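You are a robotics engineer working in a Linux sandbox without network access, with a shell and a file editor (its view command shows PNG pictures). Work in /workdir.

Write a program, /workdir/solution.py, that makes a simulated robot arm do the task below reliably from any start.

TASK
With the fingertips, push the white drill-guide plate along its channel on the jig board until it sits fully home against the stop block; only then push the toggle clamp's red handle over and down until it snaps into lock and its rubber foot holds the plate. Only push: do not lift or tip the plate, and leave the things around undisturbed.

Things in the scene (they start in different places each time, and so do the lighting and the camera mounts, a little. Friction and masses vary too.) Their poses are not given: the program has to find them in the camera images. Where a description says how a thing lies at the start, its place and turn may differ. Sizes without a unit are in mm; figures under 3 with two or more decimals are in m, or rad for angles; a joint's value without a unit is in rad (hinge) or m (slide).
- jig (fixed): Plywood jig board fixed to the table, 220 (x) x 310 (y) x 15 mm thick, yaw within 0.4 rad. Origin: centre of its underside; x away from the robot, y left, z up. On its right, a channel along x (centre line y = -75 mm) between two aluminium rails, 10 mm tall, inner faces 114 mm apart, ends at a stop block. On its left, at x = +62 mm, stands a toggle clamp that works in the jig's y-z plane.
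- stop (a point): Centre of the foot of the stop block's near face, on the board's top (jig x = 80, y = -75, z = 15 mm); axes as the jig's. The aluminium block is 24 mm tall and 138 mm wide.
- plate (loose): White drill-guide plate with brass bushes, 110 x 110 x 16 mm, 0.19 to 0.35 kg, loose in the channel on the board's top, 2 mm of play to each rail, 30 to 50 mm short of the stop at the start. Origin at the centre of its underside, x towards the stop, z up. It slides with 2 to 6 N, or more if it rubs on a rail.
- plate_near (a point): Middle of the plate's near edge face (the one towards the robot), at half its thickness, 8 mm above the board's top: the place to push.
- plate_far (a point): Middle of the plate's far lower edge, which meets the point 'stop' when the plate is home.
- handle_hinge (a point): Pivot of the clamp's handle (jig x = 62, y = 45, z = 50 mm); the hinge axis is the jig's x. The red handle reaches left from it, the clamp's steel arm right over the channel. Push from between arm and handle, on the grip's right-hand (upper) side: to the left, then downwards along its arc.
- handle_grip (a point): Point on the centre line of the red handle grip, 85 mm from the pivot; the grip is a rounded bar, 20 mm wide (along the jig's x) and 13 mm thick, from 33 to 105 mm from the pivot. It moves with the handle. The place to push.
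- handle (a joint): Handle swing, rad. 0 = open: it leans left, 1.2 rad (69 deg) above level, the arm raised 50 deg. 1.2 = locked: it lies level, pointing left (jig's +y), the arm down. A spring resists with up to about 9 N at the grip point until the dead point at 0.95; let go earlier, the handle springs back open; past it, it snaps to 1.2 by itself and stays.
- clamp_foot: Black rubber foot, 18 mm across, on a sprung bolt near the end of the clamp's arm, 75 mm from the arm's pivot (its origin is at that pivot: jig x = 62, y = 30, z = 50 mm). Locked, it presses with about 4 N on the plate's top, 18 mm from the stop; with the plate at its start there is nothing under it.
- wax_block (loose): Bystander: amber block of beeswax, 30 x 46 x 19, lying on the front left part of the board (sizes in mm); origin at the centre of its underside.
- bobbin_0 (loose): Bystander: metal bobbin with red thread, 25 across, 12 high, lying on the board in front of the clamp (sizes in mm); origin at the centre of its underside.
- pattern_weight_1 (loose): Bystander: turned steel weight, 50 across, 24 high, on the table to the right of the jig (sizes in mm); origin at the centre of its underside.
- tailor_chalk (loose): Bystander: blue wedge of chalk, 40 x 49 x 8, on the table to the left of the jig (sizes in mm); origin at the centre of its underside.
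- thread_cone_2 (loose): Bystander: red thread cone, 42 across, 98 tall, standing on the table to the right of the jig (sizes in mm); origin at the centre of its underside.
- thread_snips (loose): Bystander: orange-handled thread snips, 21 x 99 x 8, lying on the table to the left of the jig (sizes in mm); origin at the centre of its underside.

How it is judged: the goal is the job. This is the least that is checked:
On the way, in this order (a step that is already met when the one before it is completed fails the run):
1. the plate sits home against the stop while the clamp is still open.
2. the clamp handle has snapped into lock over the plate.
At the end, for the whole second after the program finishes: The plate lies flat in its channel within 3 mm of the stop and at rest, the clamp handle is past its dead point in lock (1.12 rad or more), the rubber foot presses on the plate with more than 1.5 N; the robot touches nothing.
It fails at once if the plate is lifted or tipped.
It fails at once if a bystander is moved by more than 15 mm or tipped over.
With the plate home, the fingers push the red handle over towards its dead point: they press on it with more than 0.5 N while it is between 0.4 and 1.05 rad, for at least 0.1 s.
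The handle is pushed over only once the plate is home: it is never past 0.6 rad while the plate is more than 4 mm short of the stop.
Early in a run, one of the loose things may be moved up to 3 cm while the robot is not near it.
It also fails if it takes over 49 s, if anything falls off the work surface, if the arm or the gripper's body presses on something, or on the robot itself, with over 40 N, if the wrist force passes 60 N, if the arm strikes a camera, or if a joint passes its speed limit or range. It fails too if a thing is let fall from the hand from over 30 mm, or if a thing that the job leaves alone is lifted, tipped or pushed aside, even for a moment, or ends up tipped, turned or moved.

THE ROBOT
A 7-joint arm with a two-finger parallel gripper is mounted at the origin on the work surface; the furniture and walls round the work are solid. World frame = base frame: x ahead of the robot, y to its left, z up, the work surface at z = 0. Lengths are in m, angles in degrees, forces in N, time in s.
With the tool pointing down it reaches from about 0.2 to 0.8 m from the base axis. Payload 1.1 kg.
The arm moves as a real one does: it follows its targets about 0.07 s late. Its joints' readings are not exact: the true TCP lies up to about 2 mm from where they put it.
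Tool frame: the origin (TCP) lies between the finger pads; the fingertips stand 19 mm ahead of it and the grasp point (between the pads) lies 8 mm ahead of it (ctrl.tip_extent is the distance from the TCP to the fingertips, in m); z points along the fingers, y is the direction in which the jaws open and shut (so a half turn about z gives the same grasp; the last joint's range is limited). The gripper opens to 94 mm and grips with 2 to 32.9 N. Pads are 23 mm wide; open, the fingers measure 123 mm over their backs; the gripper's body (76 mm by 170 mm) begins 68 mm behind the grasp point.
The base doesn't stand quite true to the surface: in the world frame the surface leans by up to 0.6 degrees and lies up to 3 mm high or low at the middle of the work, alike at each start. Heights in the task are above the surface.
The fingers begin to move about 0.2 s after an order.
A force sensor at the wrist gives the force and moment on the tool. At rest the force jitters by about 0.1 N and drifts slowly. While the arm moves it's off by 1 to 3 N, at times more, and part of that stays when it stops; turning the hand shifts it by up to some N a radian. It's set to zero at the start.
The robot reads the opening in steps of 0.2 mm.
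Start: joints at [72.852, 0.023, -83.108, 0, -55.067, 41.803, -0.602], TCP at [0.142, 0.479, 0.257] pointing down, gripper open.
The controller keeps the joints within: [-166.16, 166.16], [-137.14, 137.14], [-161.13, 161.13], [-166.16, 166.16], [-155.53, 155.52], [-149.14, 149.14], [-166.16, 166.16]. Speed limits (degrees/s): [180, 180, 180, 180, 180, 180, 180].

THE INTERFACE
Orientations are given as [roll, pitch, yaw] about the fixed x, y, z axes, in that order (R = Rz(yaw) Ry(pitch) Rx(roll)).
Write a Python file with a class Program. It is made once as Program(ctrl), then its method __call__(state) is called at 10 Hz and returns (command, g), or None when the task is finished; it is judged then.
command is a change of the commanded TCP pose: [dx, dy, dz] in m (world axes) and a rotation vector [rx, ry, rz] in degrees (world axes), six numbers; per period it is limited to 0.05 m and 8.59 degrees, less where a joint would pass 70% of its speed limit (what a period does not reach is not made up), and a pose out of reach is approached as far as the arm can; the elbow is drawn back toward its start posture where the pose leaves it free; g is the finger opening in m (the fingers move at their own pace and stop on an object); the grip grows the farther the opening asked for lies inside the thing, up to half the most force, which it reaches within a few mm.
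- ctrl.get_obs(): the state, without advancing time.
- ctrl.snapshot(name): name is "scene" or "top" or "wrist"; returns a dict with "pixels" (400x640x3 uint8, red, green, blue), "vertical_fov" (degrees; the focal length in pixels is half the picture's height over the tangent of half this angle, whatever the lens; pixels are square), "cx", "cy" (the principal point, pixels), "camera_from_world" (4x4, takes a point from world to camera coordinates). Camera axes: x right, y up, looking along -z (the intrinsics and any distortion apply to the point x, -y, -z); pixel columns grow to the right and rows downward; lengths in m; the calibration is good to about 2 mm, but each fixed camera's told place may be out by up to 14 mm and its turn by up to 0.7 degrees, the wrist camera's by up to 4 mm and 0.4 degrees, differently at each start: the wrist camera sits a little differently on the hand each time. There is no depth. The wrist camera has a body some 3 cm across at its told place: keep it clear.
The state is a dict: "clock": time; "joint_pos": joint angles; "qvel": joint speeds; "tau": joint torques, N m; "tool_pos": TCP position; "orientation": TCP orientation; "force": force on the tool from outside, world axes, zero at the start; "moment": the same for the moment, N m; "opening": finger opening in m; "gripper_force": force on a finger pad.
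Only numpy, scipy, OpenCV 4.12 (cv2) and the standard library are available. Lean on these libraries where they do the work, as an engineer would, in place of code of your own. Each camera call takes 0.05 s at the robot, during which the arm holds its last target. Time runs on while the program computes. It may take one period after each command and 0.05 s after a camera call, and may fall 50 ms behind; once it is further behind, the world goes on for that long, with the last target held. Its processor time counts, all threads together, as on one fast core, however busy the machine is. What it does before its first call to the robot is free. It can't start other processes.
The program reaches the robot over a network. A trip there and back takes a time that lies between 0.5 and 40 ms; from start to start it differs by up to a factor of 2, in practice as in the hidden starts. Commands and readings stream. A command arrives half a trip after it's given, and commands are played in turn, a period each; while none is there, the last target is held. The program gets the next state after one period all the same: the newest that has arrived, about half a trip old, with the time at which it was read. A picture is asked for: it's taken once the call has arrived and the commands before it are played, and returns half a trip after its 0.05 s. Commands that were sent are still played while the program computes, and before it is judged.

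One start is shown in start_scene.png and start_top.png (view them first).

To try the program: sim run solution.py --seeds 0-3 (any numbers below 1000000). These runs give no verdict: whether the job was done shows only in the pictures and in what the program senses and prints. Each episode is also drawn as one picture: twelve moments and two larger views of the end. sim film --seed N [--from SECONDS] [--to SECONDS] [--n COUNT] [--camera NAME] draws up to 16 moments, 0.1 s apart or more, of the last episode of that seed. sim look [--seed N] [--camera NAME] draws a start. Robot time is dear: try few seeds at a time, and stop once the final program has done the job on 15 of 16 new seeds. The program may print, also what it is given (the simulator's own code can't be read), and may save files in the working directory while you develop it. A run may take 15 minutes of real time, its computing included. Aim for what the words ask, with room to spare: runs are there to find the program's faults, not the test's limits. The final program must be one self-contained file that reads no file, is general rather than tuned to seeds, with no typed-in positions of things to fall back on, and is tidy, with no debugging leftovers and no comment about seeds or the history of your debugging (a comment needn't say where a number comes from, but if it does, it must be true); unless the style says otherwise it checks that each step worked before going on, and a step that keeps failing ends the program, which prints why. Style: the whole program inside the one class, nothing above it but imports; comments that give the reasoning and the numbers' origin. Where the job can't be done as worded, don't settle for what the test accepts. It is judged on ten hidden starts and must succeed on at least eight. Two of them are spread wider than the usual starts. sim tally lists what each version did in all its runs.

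View /workdir/start_scene.png

View /workdir/start_top.png

```bash
cd /workdir; ls -la; sim --help; sim run --help; sim look --help; sim film --help; nproc; python3 -c "import cv2,scipy,numpy;print(cv2.__version__,scipy.__version__,numpy.__version__)"
```

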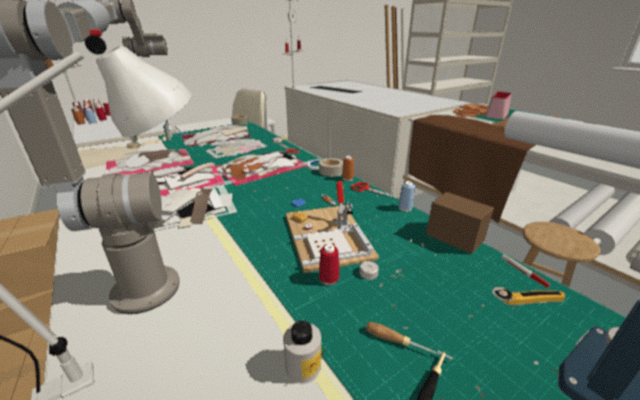

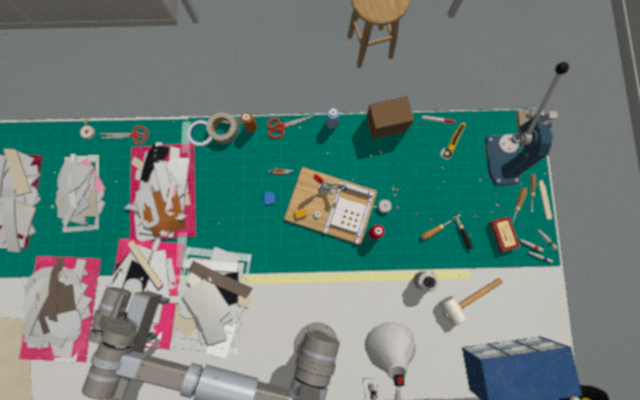

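```text
total 836
drwxr-xr-x  3 agent agent   4096 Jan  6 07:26 .
drwxr-xr-x 23 root  root    4096 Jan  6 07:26 ..
drwxr-xr-x  2 agent agent   4096 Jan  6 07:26 pics
-rw-r--r--  1 agent agent 440416 Jan  1  1970 start_scene.png
-rw-r--r--  1 agent agent 399210 Jan  1  1970 start_top.png
usage: sim [-h] {run,look,film,tally} ...

positional arguments:
  {run,look,film,tally}

options:
  -h, --help            show this help message and exit
usage: sim run [-h] [--seeds SEEDS] [--film] program

positional arguments:
  program

options:
  -h, --help     show this help message and exit
  --seeds SEEDS
  --film
usage: sim look [-h] [--seed SEED] [--camera CAMERA]

options:
  -h, --help       show this help message and exit
  --seed SEED
  --camera CAMERA
usage: sim film [-h] [--seed SEED] [--from START] [--to STOP] [--n N]
                [--camera CAMERA]

options:
  -h, --help       show this help message and exit
  --seed SEED
  --from START
  --to STOP
  --n N
  --camera CAMERA
4
4.12.0 1.16.1 2.3.5
```

```bash
cd /workdir; for s in 0 1 2 3; do sim look --seed $s --camera top; done; sim look --seed 0 --camera wrist; ls pics; sim tally
```

```text
picture: /workdir/pics/look_1.png
picture: /workdir/pics/look_2.png
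picture: /workdir/pics/look_3.png
picture: /workdir/pics/look_4.png
picture: /workdir/pics/look_5.png
look_1.png
look_2.png
look_3.png
look_4.png
look_5.png
no runs yet
```

```bash
cd /workdir; python3 -c "
import cv2,numpy as np
ims=[cv2.imread(f'pics/look_{i}.png') for i in range(1,6)]
print([i.shape for i in ims])
cv2.imwrite('m.png',np.vstack([np.hstack(ims[:2]),np.hstack(ims[2:4])]))
"
```

View /workdir/m.png

View /workdir/pics/look_5.png

```text
[(400, 640, 3), (400, 640, 3), (400, 640, 3), (400, 640, 3), (400, 640, 3)]
```

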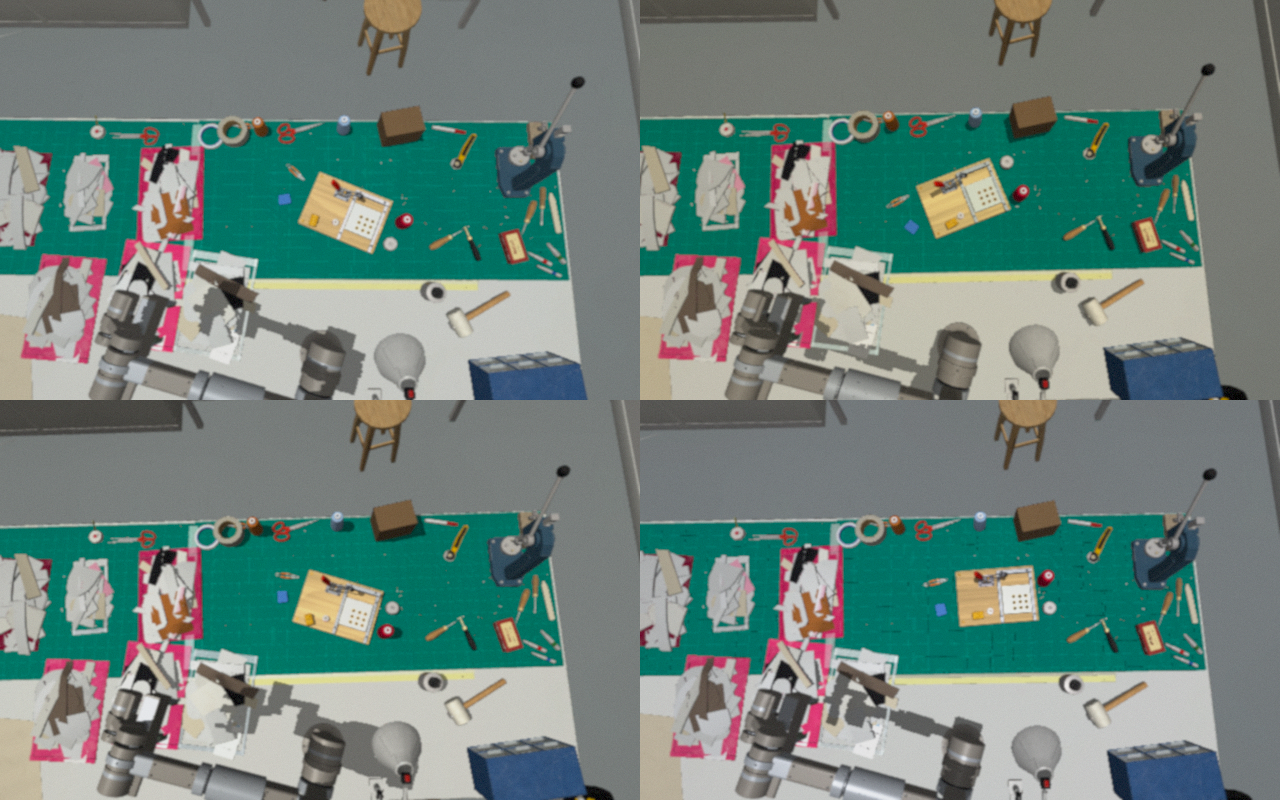

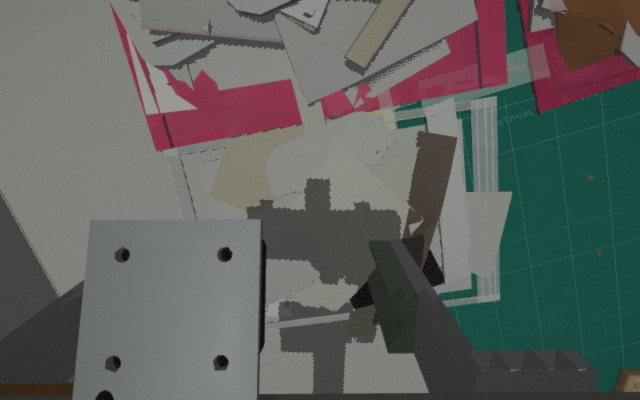

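```bash
cd /workdir; mkdir -p d; cat > e0.py <<'E'
import numpy as np, pickle
class Program:
    def __init__(s,ctrl):
        s.c=ctrl; s.n=0
        print([a for a in dir(ctrl) if not a.startswith('_')], ctrl.tip_extent)
    def __call__(s,st):
        np.set_printoptions(precision=4,suppress=True)
        print(st)
        o={}
        for n in ('top','scene','wrist'):
            p=s.c.snapshot(n); o[n]=p
            print(n,{k:v for k,v in p.items() if k!='pixels'}); print(np.linalg.inv(p['camera_from_world']))
        pickle.dump((st,o),open('d/e0.pkl','wb'))
        return None
E
sim run e0.py --seeds 0; ls d
```

```text
seed 0: ran (1.51 s)
  peaks (forces smoothed over 0.04 s; joint_speed as a share of its limit): {'wrist_N': 0.02, 'joint_speed': 0.0}
  printed:
    ['PlanningError', 'get_obs', 'snapshot', 'tip_extent'] 0.019
    {'clock': 0.0, 'joint_pos': array([ 72.8508,   0.0558, -83.1653,   0.0053, -55.0797,  41.8012,
            -0.6003]), 'qvel': array([-0.132 , -0.0573, -0.1107, -0.0232,  0.0619,  0.1902,  0.0186]), 'tau': array([  0.0276, -15.7323,  15.799 ,  -0.4262,   1.343 ,   0.0018,
             0.0079]), 'tool_pos': array([0.1422, 0.4789, 0.2567]), 'orientation': array([ 179.9937,   -0.102 , -106.5483]), 'force': array([0., 0., 0.]), 'moment': array([-0.0025, -0.0016, -0.0038]), 'gripper_force': 0.0, 'opening': 0.09405}
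    top {'vertical_fov': 58.091334374453, 'cx': 324.22675118296604, 'cy': 202.6143780788817, 'camera_from_world': array([[-0.0031, -1.    , -0.0007, -0.0063],
           [ 0.9847, -0.0032,  0.174 , -0.5553],
           [-0.174 , -0.0002,  0.9848, -1.3216],
           [ 0.    ,  0.    ,  0.    ,  1.    ]])}
    [[-0.0031  0.9847 -0.174   0.3169]
     [-1.     -0.0032 -0.0002 -0.0083]
     [-0.0007  0.174   0.9848  1.3981]
     [ 0.      0.      0.      1.    ]]
    scene {'vertical_fov': 64.27577248167373, 'cx': 322.3757836962085, 'cy': 199.98651514876457, 'camera_from_world': array([[ 0.8233, -0.5666, -0.0337, -0.4449],
           [ 0.2886,  0.3668,  0.8844, -0.2287],
           [-0.4887, -0.7379,  0.4656, -0.81  ],
           [ 0.    ,  0.    ,  0.    ,  1.    ]])}
    [[ 0.8233  0.2886 -0.4887  0.0364]
     [-0.5666  0.3668 -0.7379 -0.7659]
     [-0.0337  0.8844  0.4656  0.5644]
     [ 0.      0.      0.      1.    ]]
    wrist {'vertical_fov': 60.14287982353181, 'cx': 318.4942244617171, 'cy': 196.5348689646537, 'camera_from_world': array([[ 0.9587, -0.2844, -0.0005, -0.0252],
           [ 0.2744,  0.9252, -0.262 , -0.4481],
           [ 0.075 ,  0.2511,  0.9651, -0.5248],
           [ 0.    ,  0.    ,  0.    ,  1.    ]])}
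    [[ 0.9587  0.2744  0.075   0.1864]
     [-0.2844  0.9252  0.2511  0.5392]
     [-0.0005 -0.262   0.9651  0.389 ]
     [ 0.      0.      0.      1.    ]]
1 run
e0.pkl
```

```bash
cd /workdir; cat > e1.py <<'E'
import numpy as np, pickle, cv2
from scipy.spatial.transform import Rotation as R
class Program:
    def __init__(s,ctrl):
        s.c=ctrl; s.g=0.094; s.gen=s.run(); s.log=[]
    def __call__(s,st):
        s.st=st
        return next(s.gen,None)
    def move(s,p,yaw,v=0.2,w=50):
        r=R.from_euler('xyz',[180,0,yaw],degrees=True); p=np.array(p)
        d=p-s.p; rv=(r*s.r.inv()).as_rotvec(degrees=True)
        n=int(max(np.linalg.norm(d)/v,np.linalg.norm(rv)/w)*15)+2
        u=np.linspace(0,1,n+1); u=np.diff(u*u*(3-2*u))
        for k in u: yield np.r_[d*k,rv*k],s.g
        s.p,s.r=p,r
        for k in range(6): yield np.zeros(6),s.g
        print(s.st['clock'],p,yaw,{k:np.round(s.st[k],4) for k in('tool_pos','orientation','joint_pos','force')})
    def snap(s):
        s.log.append((s.st,{n:s.c.snapshot(n) for n in('wrist','top','scene')}))
    def run(s):
        np.set_printoptions(precision=4,suppress=True,linewidth=200)
        s.p=s.st['tool_pos'].copy(); s.r=R.from_euler('xyz',s.st['orientation'],degrees=True)
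        s.snap()
        yield from s.move([.42,.25,.28],-150)
        yield from s.move([.48,0,.25],180); s.snap()
        s.g=0
        yield from s.move([.48,0,.25],180)
        yield from s.move([.48,0,.25],180); s.snap()
        yield from s.move([.42,0,.22],180); s.snap()
        yield from s.move([.5,-.03,.22],-90); s.snap()
        yield from s.move([.5,-.03,.22],180)
        yield from s.move([.5,.03,.22],90); s.snap()
        pickle.dump(s.log,open('d/e1.pkl','wb'))
E
sim run e1.py --seeds 0; python3 -c "
import cv2,numpy as np,pickle
L=pickle.load(open('d/e1.pkl','rb'))
w=[l[1]['wrist']['pixels'][:,:,::-1] for l in L]
cv2.imwrite('m.png',np.vstack([np.hstack(w[i:i+2]) for i in (0,2,4)]))
w=[l[1]['scene']['pixels'][:,:,::-1] for l in L]
cv2.imwrite('m2.png',np.vstack([np.hstack(w[i:i+2]) for i in (0,2,4)]))
"
```

View /workdir/m.png

View /workdir/m2.png

```text
seed 0: ran (22.17 s)
  peaks (forces smoothed over 0.04 s; joint_speed as a share of its limit): {'wrist_N': 0.81, 'joint_speed': 0.28}
  printed:
    3.7 [0.42 0.25 0.28] -150 {'tool_pos': array([0.4202, 0.2502, 0.2807]), 'orientation': array([ 179.9943,    0.0876, -150.0294]), 'joint_pos': array([ 30.146 ,  -1.8781, -82.0994,   0.0055, -56.4049,  43.2863,   0.1763]), 'force': array([ 0.7723, -0.4353, -0.3003])}
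    6.4 [0.48 0.   0.25] 180 {'tool_pos': array([0.4801, 0.    , 0.2509]), 'orientation': array([179.9949,   0.1048, 179.9521]), 'joint_pos': array([ -0.6286,  -3.2095, -86.8784,   0.0062, -56.0927,  40.1337,  -0.5801]), 'force': array([ 0.9693, -0.8155, -0.4155])}
    7.4167 [0.48 0.   0.25] 180 {'tool_pos': array([0.4801, 0.    , 0.2509]), 'orientation': array([179.9955,   0.1113, 179.9515]), 'joint_pos': array([ -0.6296,  -3.21  , -86.8747,   0.0057, -56.0895,  40.1345,  -0.5805]), 'force': array([ 0.8807, -0.6924, -0.4427])}
    8.2167 [0.48 0.   0.25] 180 {'tool_pos': array([0.4802, 0.    , 0.2509]), 'orientation': array([179.9959,   0.1134, 179.9533]), 'joint_pos': array([ -0.6287,  -3.2094, -86.8756,   0.0053, -56.0871,  40.1335,  -0.5815]), 'force': array([ 0.9913, -0.7387, -0.2799])}
    9.725 [0.42 0.   0.22] 180 {'tool_pos': array([0.4204, 0.0007, 0.2207]), 'orientation': array([ 179.9963,    0.1371, -179.9636]), 'joint_pos': array([ -0.6296, -12.6065, -98.4846,   0.0053, -58.9368,  35.0481,  -0.6656]), 'force': array([ 0.6796, -1.231 , -0.1334])}
    13.4333 [ 0.5  -0.03  0.22] -90 {'tool_pos': array([ 0.5   , -0.0303,  0.2208]), 'orientation': array([179.9924,   0.0049, -89.9942]), 'joint_pos': array([ -4.0685,   0.6356, -86.9146,   0.0043, -53.7811,  38.6767, -94.0742]), 'force': array([-0.6402,  0.0488,  0.0987])}
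    17.15 [ 0.5  -0.03  0.22] 180 {'tool_pos': array([ 0.5006, -0.0297,  0.2208]), 'orientation': array([179.9154,   0.1068, 179.9259]), 'joint_pos': array([ -4.0694,   0.6404, -86.9068,   0.0919, -53.7764,  38.5758,  -3.9916]), 'force': array([ 0.7651, -0.9703, -0.2887])}
    20.65 [0.5  0.03 0.22] 90 {'tool_pos': array([0.5002, 0.0301, 0.2208]), 'orientation': array([179.9712,   0.1382,  89.9923]), 'joint_pos': array([  2.9492,   0.6395, -86.9081,  -0.1396, -53.7778,  38.6529,  92.951 ]), 'force': array([-0.0017, -2.2833, -0.0675])}
seed 0 drawn, picture: /workdir/pics/film_2_0.png
1 run
```

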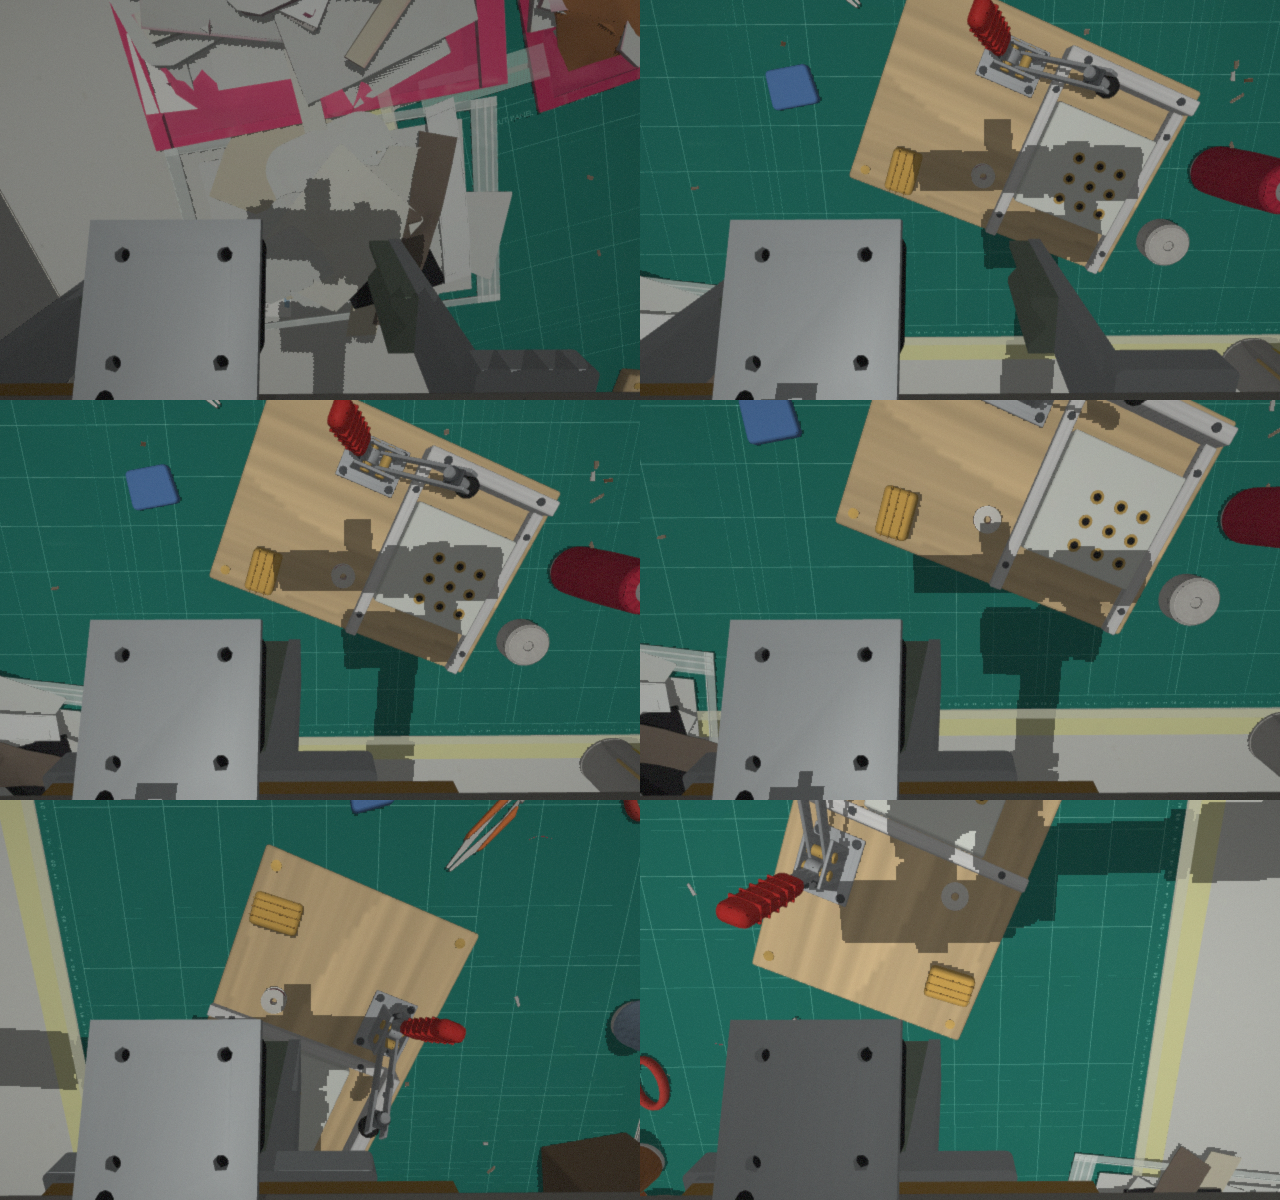

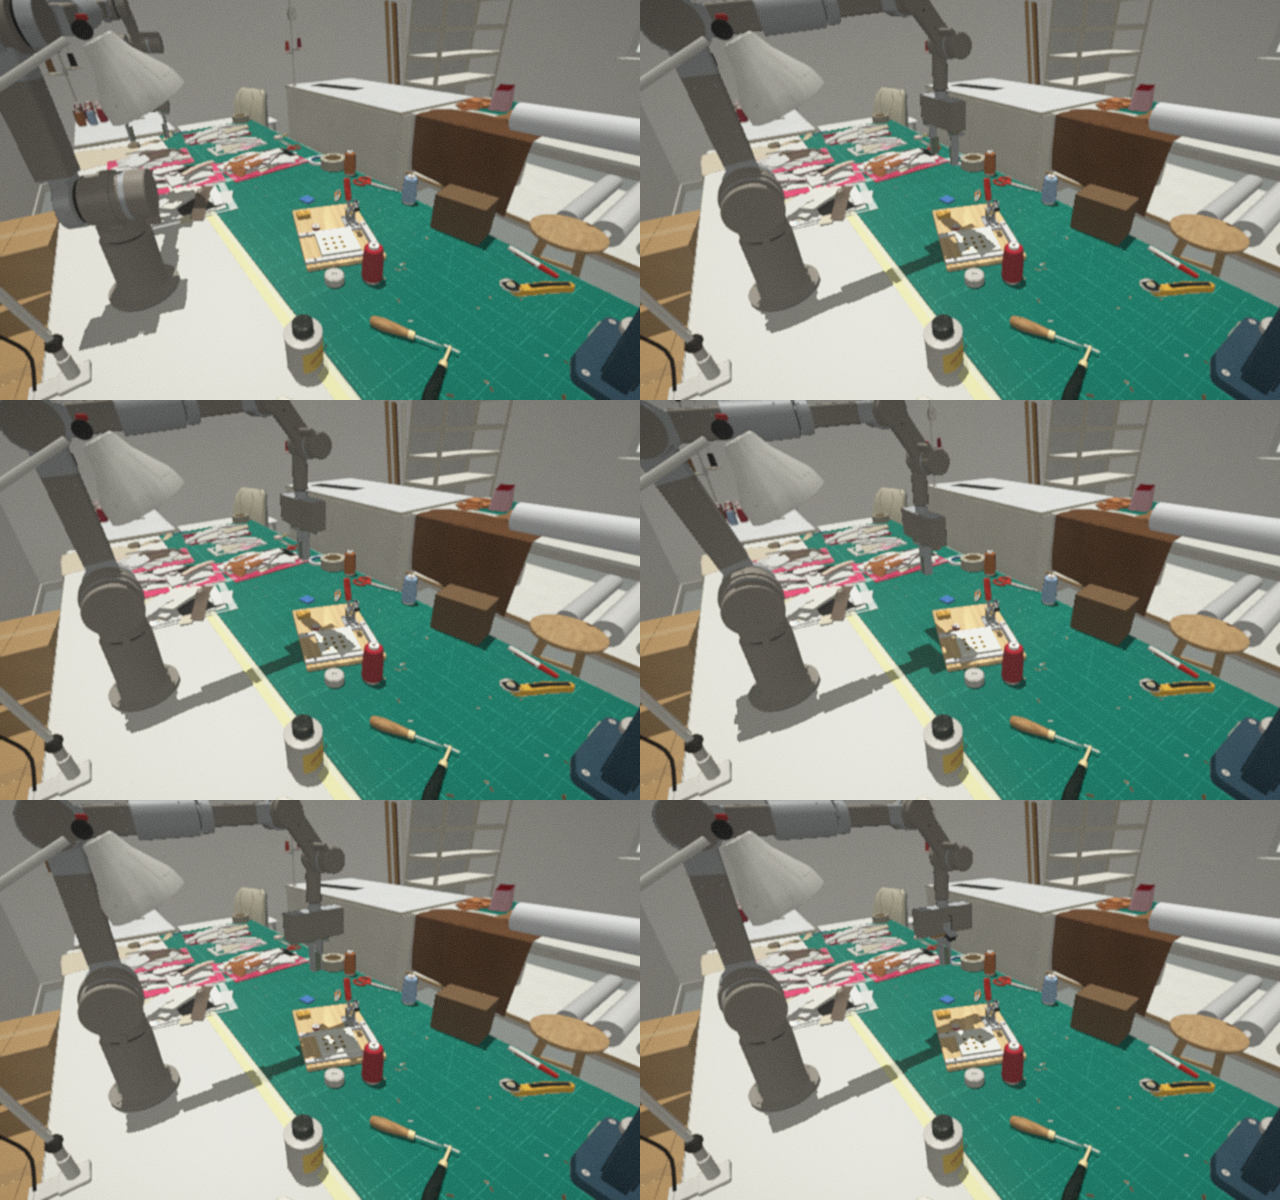

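```bash
cd /workdir; cat > solution.py <<'E'
import cv2
import numpy as np
from scipy.optimize import least_squares
from scipy.spatial.transform import Rotation


class Program:
    """Push the drill-guide plate home, then push the toggle clamp into lock.

    The top camera finds the jig roughly and the wrist camera closely. Touch
    then removes the errors that matter: the board gives the height, and the
    plate against the stop gives the place along the channel. Both pushes are
    made with the shut fingers, pointing down and square to the jig, and each
    is checked in a fresh picture. Units: m, rad, N, s.
    """

    # The jig, in its own frame (from the task's description).
    BOARD_HALF = np.array([0.110, 0.155])
    BOARD_TOP = 0.015
    CHANNEL_Y = -0.075
    PLATE_TOP = BOARD_TOP + 0.016
    HOME_X = 0.080 - 0.110      # near edge of the plate when home: stop less plate length
    HINGE = np.array([0.062, 0.045, 0.050])
    GRIP_RADIUS = 0.085
    GRIP_HALF_THICKNESS = 0.0065
    OPEN_ELEVATION = 1.2        # the handle's angle above level; it is 0 when locked

    # The shut fingers (from the robot's description).
    TIP_HALF_X = 0.023 / 2              # half a pad's width
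    TIP_HALF_Y = (0.123 - 0.094) / 2    # one finger's thickness

    # Fingertip place (jig frame) for pictures. The wrist camera, 70 mm ahead
    # of the fingers, is then over the board and sees all four of its edges.
    VIEWPOINT = np.array([-0.025, -0.020, 0.245])
    # Fingertip height for crossing the jig: the open handle reaches 0.150.
    CLEAR_Z = 0.185
    # Fingertips 6 mm above the board cover the plate's mid-height and keep the
    # gripper's body (79 mm behind them) higher than the 98 mm thread cone.
    PUSH_Z = BOARD_TOP + 0.006

    TOUCH_FORCE = 4.0   # above the sensor's 1 to 3 N of error in motion
    SEAT_FORCE = 14.0   # over twice the 6 N the plate may need to slide
    GUARD_FORCE = 25.0  # far over the handle's 9 N, far under the 60 N limit
    HOME_GAP = 0.002    # largest gap seen as home; the task allows 3 mm
    PERIOD = 0.1
    ATTEMPTS = 3

    class Failure(Exception):
        """A step that could not be done; the message says why."""

    def __init__(self, ctrl):
        self.ctrl = ctrl
        self.state = None
        self.target = None      # commanded fingertip position, world frame
        self.jig = None         # x, y, z, yaw in the world, as the wrist camera sees it
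        self.touch_shift = np.zeros(3)  # what touch adds to that, in jig axes
        self.steps = self.run()

    def __call__(self, state):
        self.state = state
        command = next(self.steps, None)
        return None if command is None else (command, 0.0)

    # ---------------------------------------------------------------- the job

    def run(self):
        self.target = self.tip()
        try:
            yield from self.find_jig()
            yield from self.bring_plate_home()
            yield from self.lock_clamp()
            print("Done: the plate is home and the clamp is locked.")
        except self.Failure as failure:
            print(f"Stopped: {failure}.")
            yield from self.withdraw()

    def find_jig(self):
        # Search all that the arm can reach ahead of it, at more than the
        # stated 0.4 rad of yaw.
        for _ in range(self.ATTEMPTS):
            self.jig = self.match_board(self.ctrl.snapshot("top"), centre=(0.5, 0.0), reach=0.35,
                                        yaws=np.arange(-0.72, 0.73, 0.04), cell=0.005)
            if self.jig is not None:
                break
            yield from self.hold(5)
        else:
            raise self.Failure("the top camera does not show the jig")

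        # The top camera may be 30 mm out (14 mm, and 0.7 degrees over 1.4 m).
        for _ in range(self.ATTEMPTS):
            yield from self.go_to_viewpoint()
            shot = self.ctrl.snapshot("wrist")
            rough = self.match_board(shot, centre=self.jig[:2], reach=0.06,
                                     yaws=self.jig[3] + np.arange(-0.1, 0.11, 0.02), cell=0.003)
            if rough is None:
                continue
            fitted = self.fit_board(shot, rough)
            self.jig = rough if fitted is None else fitted
            if fitted is not None:
                return
        raise self.Failure("the wrist camera does not show the jig's outline")

    def bring_plate_home(self):
        _, gap = yield from self.inspect()
        for _ in range(self.ATTEMPTS):
            yield from self.push_plate(gap)
            yield from self.go_to_viewpoint()
            _, gap = yield from self.inspect()
            print(f"Plate pushed; gap to the stop {gap * 1000:.1f} mm.")
            if gap < self.HOME_GAP:
                return
        raise self.Failure("the plate does not go home, so the clamp is left open")

    def lock_clamp(self):
        for _ in range(self.ATTEMPTS):
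            yield from self.push_handle()
            yield from self.go_to_viewpoint()
            locked, gap = yield from self.inspect()
            # A locked clamp gets the task's full 3 mm; there is no second push then.
            if gap > 0.003:
                raise self.Failure(f"the plate has slid {gap * 1000:.1f} mm from the stop")
            if locked:
                return
            print("The handle sprang back open.")
        raise self.Failure("the handle does not stay in lock")

    def push_plate(self, gap):
        """Come down behind the plate and push it until the stop holds it."""
        self.touch_shift[:] = 0.0
        # Stand 11 mm off its edge: the wrist camera may be 7 mm out (4 mm, and
        # 0.4 degrees over 0.4 m) and the arm 2 mm.
        stand_off = self.TIP_HALF_X + 0.011
        yield from self.move([self.HOME_X - gap - stand_off, self.CHANNEL_Y, 0.085])
        # The plate may have been shifted since the last picture; with the hand
        # this near, it no longer will be.
        edge = self.plate_edge(self.ctrl.snapshot("wrist"), self.jig)
        if edge is None:
            edge = self.HOME_X - gap
        x = edge - stand_off
        yield from self.move([x, self.CHANNEL_Y, self.PLATE_TOP + 0.012], speed=0.10)

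        # Feel for the board. If the plate is so far back that the fingers
        # overhang the board, the camera's height has to do.
        down = np.array([0.0, 0.0, -1.0])
        touched = yield from self.advance(down, self.BOARD_TOP + 0.008, 0.025, self.TOUCH_FORCE)
        if not touched and x + self.TIP_HALF_X > -self.BOARD_HALF[0] + 0.008:
            touched = yield from self.advance(down, self.BOARD_TOP - 0.008, 0.006, self.TOUCH_FORCE)
            if not touched:
                raise self.Failure("the board is not where the camera put it")
        if touched:
            error = self.tip_in_jig()[2] - self.BOARD_TOP
            if error > 0.009:
                print("The fingers came down on something other than the board.")
                yield from self.move([x, self.CHANNEL_Y, 0.085], speed=0.10)
                return
            self.touch_shift[2] = error
        yield from self.move([x, self.CHANNEL_Y, self.PUSH_Z], speed=0.03)

        # Push briskly to 9 mm short of home, then creep: the arm answers some
        # 0.2 s late, and the stop is hard.
        ahead = np.array([1.0, 0.0, 0.0])
        home = self.HOME_X - self.TIP_HALF_X
        unloaded = self.state["force"].copy()
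        seated = yield from self.advance(ahead, home - 0.009, 0.025, self.SEAT_FORCE, unloaded)
        if not seated:
            seated = yield from self.advance(ahead, home + 0.012, 0.005, self.SEAT_FORCE, unloaded)
        yield from self.hold(3)
        x = self.tip_in_jig()[0]
        if seated:
            self.touch_shift[0] = x - home
            x = home

        # Back off before rising, or the pads would drag the plate's edge up.
        yield from self.move([x - 0.010, self.CHANNEL_Y, self.PUSH_Z], speed=0.04, settle=0)
        yield from self.move([x - 0.012, self.CHANNEL_Y, self.CLEAR_Z], settle=0)

    def push_handle(self):
        """Follow the grip's arc until the handle has snapped over."""
        # Start 0.2 rad (17 mm) behind the open handle. Stop at 0.1 rad above
        # level: 13 mm past the dead point (0.25 rad), 8 mm short of the lock.
        first, last = self.OPEN_ELEVATION + 0.2, 0.1
        start = self.tip_on_handle(first)
        yield from self.move([start[0], start[1], self.CLEAR_Z], settle=0)
        yield from self.move(start, speed=0.08)
        unloaded = self.state["force"].copy()
        for elevation in np.linspace(first, last, 40):     # under 30 mm/s
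            if np.linalg.norm(self.state["force"] - unloaded) > self.GUARD_FORCE:
                break
            yield self.step_to(self.to_world(self.tip_on_handle(elevation)))
        yield from self.hold(3)
        # Leave up and to the right, clear of a handle that springs back.
        x, y, z = self.tip_in_jig()
        yield from self.move([x, y - 0.005, z + 0.030], speed=0.06, settle=0)
        yield from self.move([x, y - 0.030, self.CLEAR_Z], settle=0)

    def tip_on_handle(self, elevation):
        """Fingertip place (jig frame) that puts its left edge on the grip's upper face."""
        along = np.array([0.0, np.cos(elevation), np.sin(elevation)])
        normal = np.array([0.0, -np.sin(elevation), np.cos(elevation)])
        return (self.HINGE + self.GRIP_RADIUS * along + self.GRIP_HALF_THICKNESS * normal
                - [0.0, self.TIP_HALF_Y, 0.0])

    def inspect(self):
        """From the viewpoint: is the handle locked, and how far is the plate from the stop?

        Board and plate are measured in the same picture, so the camera's
        errors cancel in the gap.
        """
        for _ in range(self.ATTEMPTS):
            shot = self.ctrl.snapshot("wrist")
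            jig = self.fit_board(shot, self.jig)
            edge = None if jig is None else self.plate_edge(shot, jig)
            if edge is not None:
                return self.handle_is_level(shot, jig), self.HOME_X - edge
            yield from self.hold(3)
        raise self.Failure("the wrist camera does not show the plate on the jig")

    # ----------------------------------------------------------------- motion

    @staticmethod
    def place(jig, points):
        """World coordinates of jig-frame points, for the jig pose (x, y, z, yaw)."""
        return np.asarray(points) @ Rotation.from_euler("z", jig[3]).as_matrix().T + jig[:3]

    def to_world(self, point):
        return self.place(self.jig, np.asarray(point) + self.touch_shift)

    def hand_rotation(self):
        return Rotation.from_euler("xyz", self.state["orientation"], degrees=True)

    def tip(self):
        return self.state["tool_pos"] + self.hand_rotation().apply([0, 0, self.ctrl.tip_extent])

    def tip_in_jig(self):
        from_world = Rotation.from_euler("z", -self.jig[3])
        return from_world.apply(self.tip() - self.jig[:3]) - self.touch_shift

    def step_to(self, position, turn=(0.0, 0.0, 0.0)):
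        """The command that takes the commanded fingertips to a world position."""
        command = np.r_[position - self.target, turn]
        self.target = np.array(position)
        return command

    def hold(self, periods):
        for _ in range(periods):
            yield np.zeros(6)

    def glide(self, goal, speed, turn=np.zeros(3)):
        """Straight move with a smooth start and stop; the mean turn rate is 45 degrees/s at most."""
        start = self.target
        duration = max(np.linalg.norm(goal - start) / speed, np.linalg.norm(turn) / 45.0, 0.3)
        time = np.linspace(0.0, 1.0, int(np.ceil(duration / self.PERIOD)) + 1)
        share = time ** 2 * (3 - 2 * time)
        for done, part in zip(share[1:], np.diff(share)):
            yield self.step_to(start + done * (goal - start), part * turn)

    def move(self, point, speed=0.16, settle=4, turn=np.zeros(3)):
        """Move the fingertips through free space to a jig-frame point."""
        at_start = self.state["force"].copy()
        for command in self.glide(self.to_world(point), speed, turn):
            yield command
            force = np.linalg.norm(self.state["force"])
            if force > max(self.GUARD_FORCE, np.linalg.norm(at_start) + self.SEAT_FORCE):
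                raise self.Failure("the hand ran into something")
        yield from self.hold(settle)
        if settle:
            # Commands are increments: counting on from where the arm came to
            # rest takes up its sag and anything the controller clipped.
            self.target = self.tip()

    def go_to_viewpoint(self):
        """Go over the jig with the fingers down and the camera on the stop's side."""
        square = Rotation.from_euler("xyz", [np.pi, 0.0, np.pi + self.jig[3]])
        turn = (square * self.hand_rotation().inv()).as_rotvec(degrees=True)
        yield from self.move(self.VIEWPOINT - self.touch_shift, speed=0.20, settle=5, turn=turn)

    def advance(self, axis, limit, speed, force, unloaded=None):
        """Go along a jig axis, up to the coordinate `limit`; True if `force` resisted first."""
        direction = Rotation.from_euler("z", self.jig[3]).apply(axis)
        if unloaded is None:
            unloaded = self.state["force"].copy()
        remaining = (self.to_world(np.abs(axis) * limit) - self.target) @ direction
        while remaining > 0:
            yield self.step_to(self.target + direction * min(speed * self.PERIOD, remaining))
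            remaining -= speed * self.PERIOD
            if (unloaded - self.state["force"]) @ direction > force:
                return True
        return False

    def withdraw(self):
        """After a failure, leave everything untouched: back off the plate's edge and rise."""
        if self.jig is None:
            return
        x, y, z = self.tip_in_jig()
        if z < self.CLEAR_Z:
            yield from self.glide(self.to_world([x - 0.006, y, z + 0.002]), 0.03)
            yield from self.glide(self.to_world([x - 0.006, y, self.CLEAR_Z]), 0.10)
        yield from self.hold(4)

    # ----------------------------------------------------------------- vision

    @staticmethod
    def project(shot, points):
        """Pixel columns and rows of world points."""
        matrix = shot["camera_from_world"]
        x, y, z = np.moveaxis(points @ matrix[:3, :3].T + matrix[:3, 3], -1, 0)
        focal = shot["pixels"].shape[0] / 2 / np.tan(np.radians(shot["vertical_fov"]) / 2)
        return shot["cx"] - focal * x / z, shot["cy"] + focal * y / z

    def colours(self, shot, points):
        """Red, green and blue at a 2-D array of world points; NaN outside the picture."""
        column, row = self.project(shot, points)
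        picture = cv2.remap(shot["pixels"].astype(np.float32), column.astype(np.float32),
                            row.astype(np.float32), cv2.INTER_LINEAR, borderValue=(np.nan,) * 3)
        return np.moveaxis(picture, -1, 0)

    @staticmethod
    def excess(first, second):
        """How far one colour channel exceeds another, as a ratio that shadows leave alone."""
        return (first - second) / (first + second + 1.0)

    def match_board(self, shot, centre, reach, yaws, cell):
        """Rough jig pose, or None: slide the board's pattern over a plan view of the table.

        The pattern is a rectangle that is not green, bare wood on its left
        half, with green mat around it.
        """
        half = int(0.22 / cell)     # holds the board and its surround at any yaw
        span = half + int(reach / cell)
        ticks = np.arange(-span, span + 1) * cell
        x, y = np.meshgrid(ticks, ticks, indexing="ij")
        red, green, blue = self.colours(shot, np.dstack(
            [x + centre[0], y + centre[1], np.full_like(x, self.BOARD_TOP)]))
        # In the pictures, green over red is above 0.5 on the mat and about -0.08 on
        # the wood; red over blue is about 0.25 on the wood and 0 on white things.
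        mat = self.excess(green, red) > 0.2
        wood = (self.excess(red, blue) > 0.12) & (np.abs(self.excess(red, green) - 0.1) < 0.08)
        classes = np.dstack([mat, wood]).astype(np.float32)

        window = np.s_[span - half:span + half + 1]
        x, y = x[window, window], y[window, window]
        best_score, best = 0.8, None    # a perfect match scores 2, bare mat 0
        for yaw in yaws:
            u, v = x * np.cos(yaw) + y * np.sin(yaw), y * np.cos(yaw) - x * np.sin(yaw)
            outside = np.maximum(np.abs(u) - self.BOARD_HALF[0], np.abs(v) - self.BOARD_HALF[1])
            board = outside < 0
            surround, left = ~board & (outside < 0.02), board & (v > 0)
            pattern = np.dstack([surround / surround.sum() - board / board.sum(),
                                 left / left.sum() - surround / surround.sum()])
            scores = cv2.matchTemplate(classes, pattern.astype(np.float32), cv2.TM_CCORR)
            _, score, _, (j, i) = cv2.minMaxLoc(scores)
            if score > best_score:
                best_score = score
                best = np.array([centre[0] + ticks[i + half], centre[1] + ticks[j + half], 0.0, yaw])
        return best

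    def fit_board(self, shot, jig):
        """Jig pose from the board's outline against the mat, or None if it does not fit.

        The outline's known size gives the height as well.
        """
        # 40 points on each side of the board's top, with their outward normals.
        outward = np.repeat([[1, 0, 0], [-1, 0, 0], [0, 1, 0], [0, -1, 0]], 40, axis=0)
        along = np.tile(np.linspace(-0.95, 0.95, 40), 4)[:, None] * np.abs(outward[:, [1, 0, 2]])
        outline = (outward + along) * np.r_[self.BOARD_HALF, 0.0] + [0.0, 0.0, self.BOARD_TOP]
        camera = np.linalg.inv(shot["camera_from_world"])[:3, 3]

        for width in (0.010, 0.004):
            # Across each point, find where the picture turns green.
            offsets = np.linspace(-width, width, 41)
            samples = self.place(jig, outline[:, None] + offsets[:, None] * outward[:, None])
            red, green, _ = self.colours(shot, samples)
            greenness = self.excess(green, red)
            inner, outer = greenness[:, :4].mean(axis=1), greenness[:, -4:].mean(axis=1)
            # Halfway between wood and mat. The hand is grey, so its edge against
            # the mat would also pass, were the inner side not asked to be reddish.
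            on_board = greenness < ((inner + outer) / 2)[:, None]
            found = (inner < -0.03) & (outer > 0.25)
            if found.reshape(4, -1).sum(axis=1).min() < 5:
                return None
            offset = offsets[0] + (on_board.sum(axis=1) - 0.5) * (offsets[1] - offsets[0])
            rays = self.place(jig, outline + offset[:, None] * outward)[found] - camera

            def misfit(pose):
                hits = camera + rays * ((pose[2] + self.BOARD_TOP - camera[2]) / rays[:, 2:])
                local = Rotation.from_euler("z", -pose[3]).apply(hits - pose[:3])
                return np.sum((local - outline[found]) * outward[found], axis=1)

            fit = least_squares(misfit, jig, loss="cauchy", f_scale=0.0007)
            jig = fit.x
        # A pixel is about 1 mm; the surface is within 3 mm of z = 0, the camera within 4 mm.
        good = np.median(np.abs(fit.fun)) < 0.001 and abs(jig[2]) < 0.012
        return jig if good else None

    def plate_edge(self, shot, jig):
        """Jig x of the plate's near edge, or None: where white gives way to wood or mat."""
        # Wherever the plate is on the board, it covers x = -15 mm. The median across
        # the channel ignores the bushes and gives the middle of a skewed edge.
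        xs = np.arange(-0.015, -0.125, -0.00025)
        x, y = np.meshgrid(xs, self.CHANNEL_Y + np.linspace(-0.048, 0.048, 49), indexing="ij")
        rgb = self.colours(shot, self.place(jig, np.dstack([x, y, np.full_like(x, self.PLATE_TOP)])))
        saturation = np.nan_to_num(self.excess(rgb.max(axis=0), rgb.min(axis=0)))
        profile = np.median(saturation, axis=1)
        # Wood is about 0.25 and the plate below 0.06.
        coloured = np.flatnonzero(profile > 0.15)
        if len(coloured) == 0 or coloured[0] < 20:
            return None
        return xs[coloured[0]]

    def handle_is_level(self, shot, jig):
        """Whether the outer end of the grip shows red where it lies in lock.

        The handle rests only open or locked, and seen from the viewpoint the
        open one does not reach this far to the left.
        """
        x, y = np.meshgrid(np.linspace(-0.005, 0.005, 5), np.linspace(0.088, 0.100, 7))
        points = self.HINGE + np.dstack([x, y, np.full_like(x, self.GRIP_HALF_THICKNESS)])
        red, green, _ = self.colours(shot, self.place(jig, points))
        return np.mean(self.excess(red, green) > 0.35) > 0.7
E
cat > t.py <<'E'
import pickle,numpy as np,time,cv2
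from solution import Program
np.set_printoptions(precision=4,suppress=True,linewidth=200)
P=Program(None)
L=pickle.load(open('d/e1.pkl','rb'))
t=time.process_time()
j=P.match_board(L[0][1]['top'],(0.5,0),0.35,np.arange(-.72,.73,.04),.005);print(j,time.process_time()-t)
for st,o in L[1:]:
    s=o['wrist'];t=time.process_time()
    r=P.match_board(s,j[:2],.06,j[3]+np.arange(-.1,.11,.02),.003)
    f=P.fit_board(s,r) if r is not None else None
    print(r,f,None if f is None else (P.plate_edge(s,f),P.handle_is_level(s,f)),time.process_time()-t)
im=L[2][1]['wrist']['pixels']
cv2.imwrite('m.png',cv2.resize(im[:300,190:590,::-1],None,fx=3,fy=3,interpolation=cv2.INTER_CUBIC))
for n,(c,r) in dict(mat=(150,150),wood=(280,100),woodsh=(400,235),plate=(450,130),platesh=(470,200),hand=(150,300),fing=(285,300),red=(340,15),matsh=(395,290)).items(): print(n,im[r-2:r+3,c-2:c+3].mean((0,1)))
E
python3 t.py
```

View /workdir/m.png

```text
[ 0.525 -0.09   0.    -0.4  ] 0.33497211100000013
[ 0.519 -0.09   0.    -0.38 ] None None 0.08617174900000002
[ 0.519 -0.09   0.    -0.38 ] None None 0.07991052300000012
[ 0.516 -0.09   0.    -0.4  ] None None 0.07901392499999993
[ 0.522 -0.09   0.    -0.38 ] None None 0.07987941500000018
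[ 0.519 -0.087  0.    -0.38 ] None None 0.07950372699999964
mat [27.96 90.68 80.24]
wood [171.56 149.64 112.6 ]
woodsh [85.   74.72 57.  ]
plate [169.28 172.2  164.76]
platesh [117.36 113.52  99.16]
hand [132.88 136.44 136.12]
fing [65.   66.96 66.84]
red [144.56  41.12  38.68]
matsh [22.6  56.88 50.84]
```

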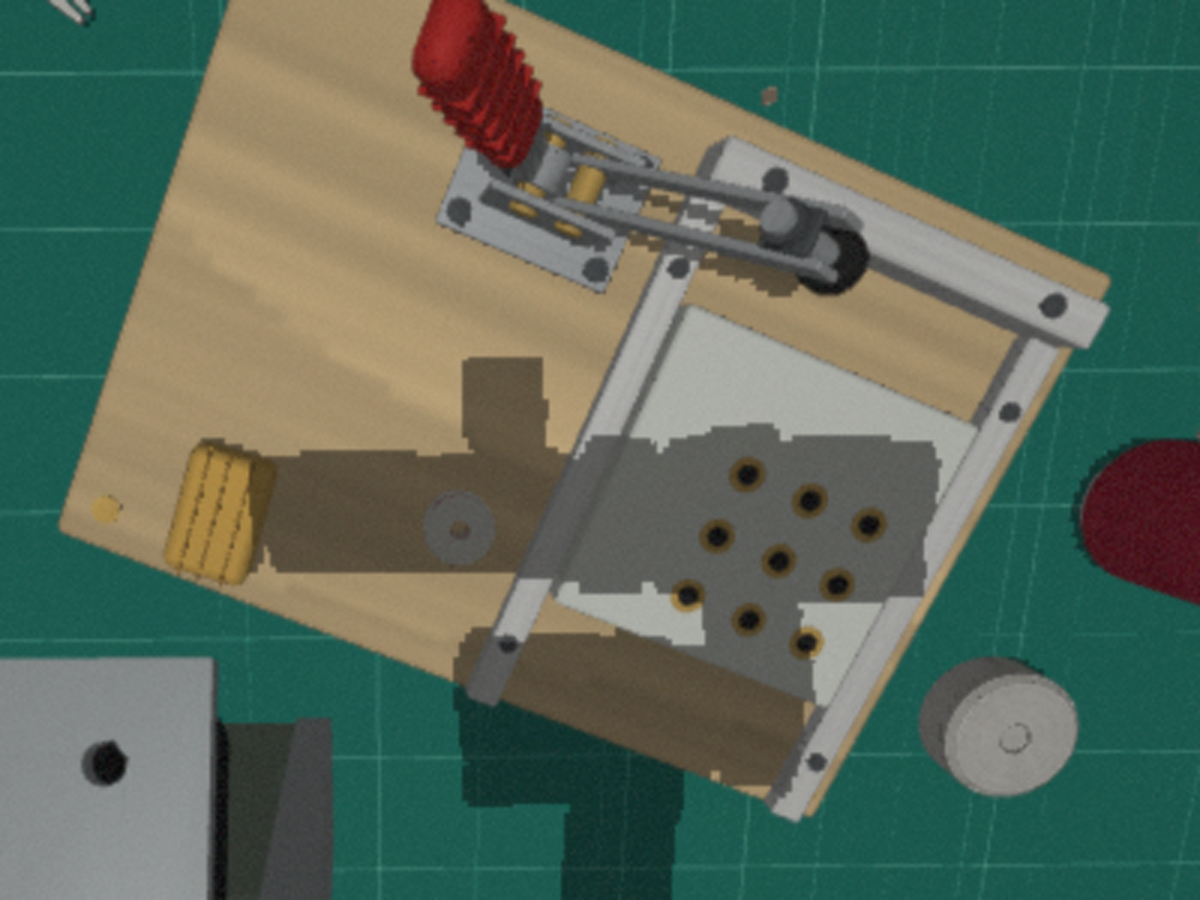

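```bash
cd /workdir; python3 - <<'E'
s=open('solution.py').read()
a=s.index("            inner, outer = greenness[:, :4]"); b=s.index("            if found.reshape")
s=s[:a]+'''            # Wood, which is reddish, must show somewhere inside (by the right rail it
            # is a thin strip); else the grey hand's edge would pass for the board's.
            inner, outer = greenness.min(axis=1), greenness[:, -4:].mean(axis=1)
            found = (inner < -0.03) & (inner > -0.25) & (outer > 0.25)
            on_board = greenness < ((inner + outer) / 2)[:, None]
'''+s[b:]
a=s.index("        rgb = self.colours(shot, self.place(jig, np.dstack([x, y, np.full_like(x, self.PLATE_TOP"); b=s.index("        if len(coloured)")
s=s[:a]+'''        points = np.dstack([x, y, np.full_like(x, self.PLATE_TOP)])
        red, green, blue = self.colours(shot, self.place(jig, points))
        tint = np.dstack([self.excess(red, blue), self.excess(green, red)])
        # Tints count from the plate's own, whatever the light; the wood's is 0.2 away.
        change = np.linalg.norm(tint - np.median(tint[:20], axis=(0, 1)), axis=2)
        coloured = np.flatnonzero(np.median(change, axis=1) > 0.09)
'''+s[b:]
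open('solution.py','w').write(s)
E
python3 t.py | head -6
cat > hooks.py <<'E'

import pickle, time as _t
_Base = Program
class Program(_Base):
    def __init__(s, ctrl):
        class C:
            tip_extent = ctrl.tip_extent
            def snapshot(_, n):
                p = ctrl.snapshot(n); s.shots.append((s.state['clock'], n, p)); return p
        s.shots=[]; s.log=[]
        super().__init__(C())
        np.set_printoptions(precision=4,suppress=True,linewidth=200)
    def fit_board(s,shot,jig):
        r=super().fit_board(shot,jig); print(' t=%.1f fit'%s.state['clock'],r); return r
    def match_board(s,*a,**k):
        r=super().match_board(*a,**k); print(' match',r); return r
    def plate_edge(s,*a):
        r=super().plate_edge(*a); print(' edge',r); return r
    def __call__(s, st):
        r = super().__call__(st)
        if s.jig is not None:
            s.log.append(np.r_[st['clock'], s.tip_in_jig()+s.touch_shift, Rotation.from_euler('z',-s.jig[3]).apply(s.target-s.jig[:3]), Rotation.from_euler('z',-s.jig[3]).apply(st['force'])])
        if r is None:
            name='d/r_%.0f_%.0f.pkl'%(s.jig[0]*1e4,s.jig[1]*1e4) if s.jig is not None else 'd/r_none.pkl'
            print(' shift',s.touch_shift,name)
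            pickle.dump((np.array(s.log),s.shots,s.jig),open(name,'wb'))
        return r
E
cat solution.py hooks.py > dev.py
```

```text
[ 0.525 -0.09   0.    -0.4  ] 0.3842357969999999
[ 0.519 -0.09   0.    -0.38 ] [ 0.518  -0.089  -0.001  -0.3827] (np.float64(-0.06375000000000004), np.False_) 0.12847578999999998
[ 0.519 -0.09   0.    -0.38 ] [ 0.518  -0.089  -0.001  -0.3825] (np.float64(-0.06375000000000004), np.False_) 0.12338105600000038
[ 0.516 -0.09   0.    -0.4  ] None None 0.09104607399999987
[ 0.522 -0.09   0.    -0.38 ] None None 0.098143168
[ 0.519 -0.087  0.    -0.38 ] None None 0.09257033799999981
```

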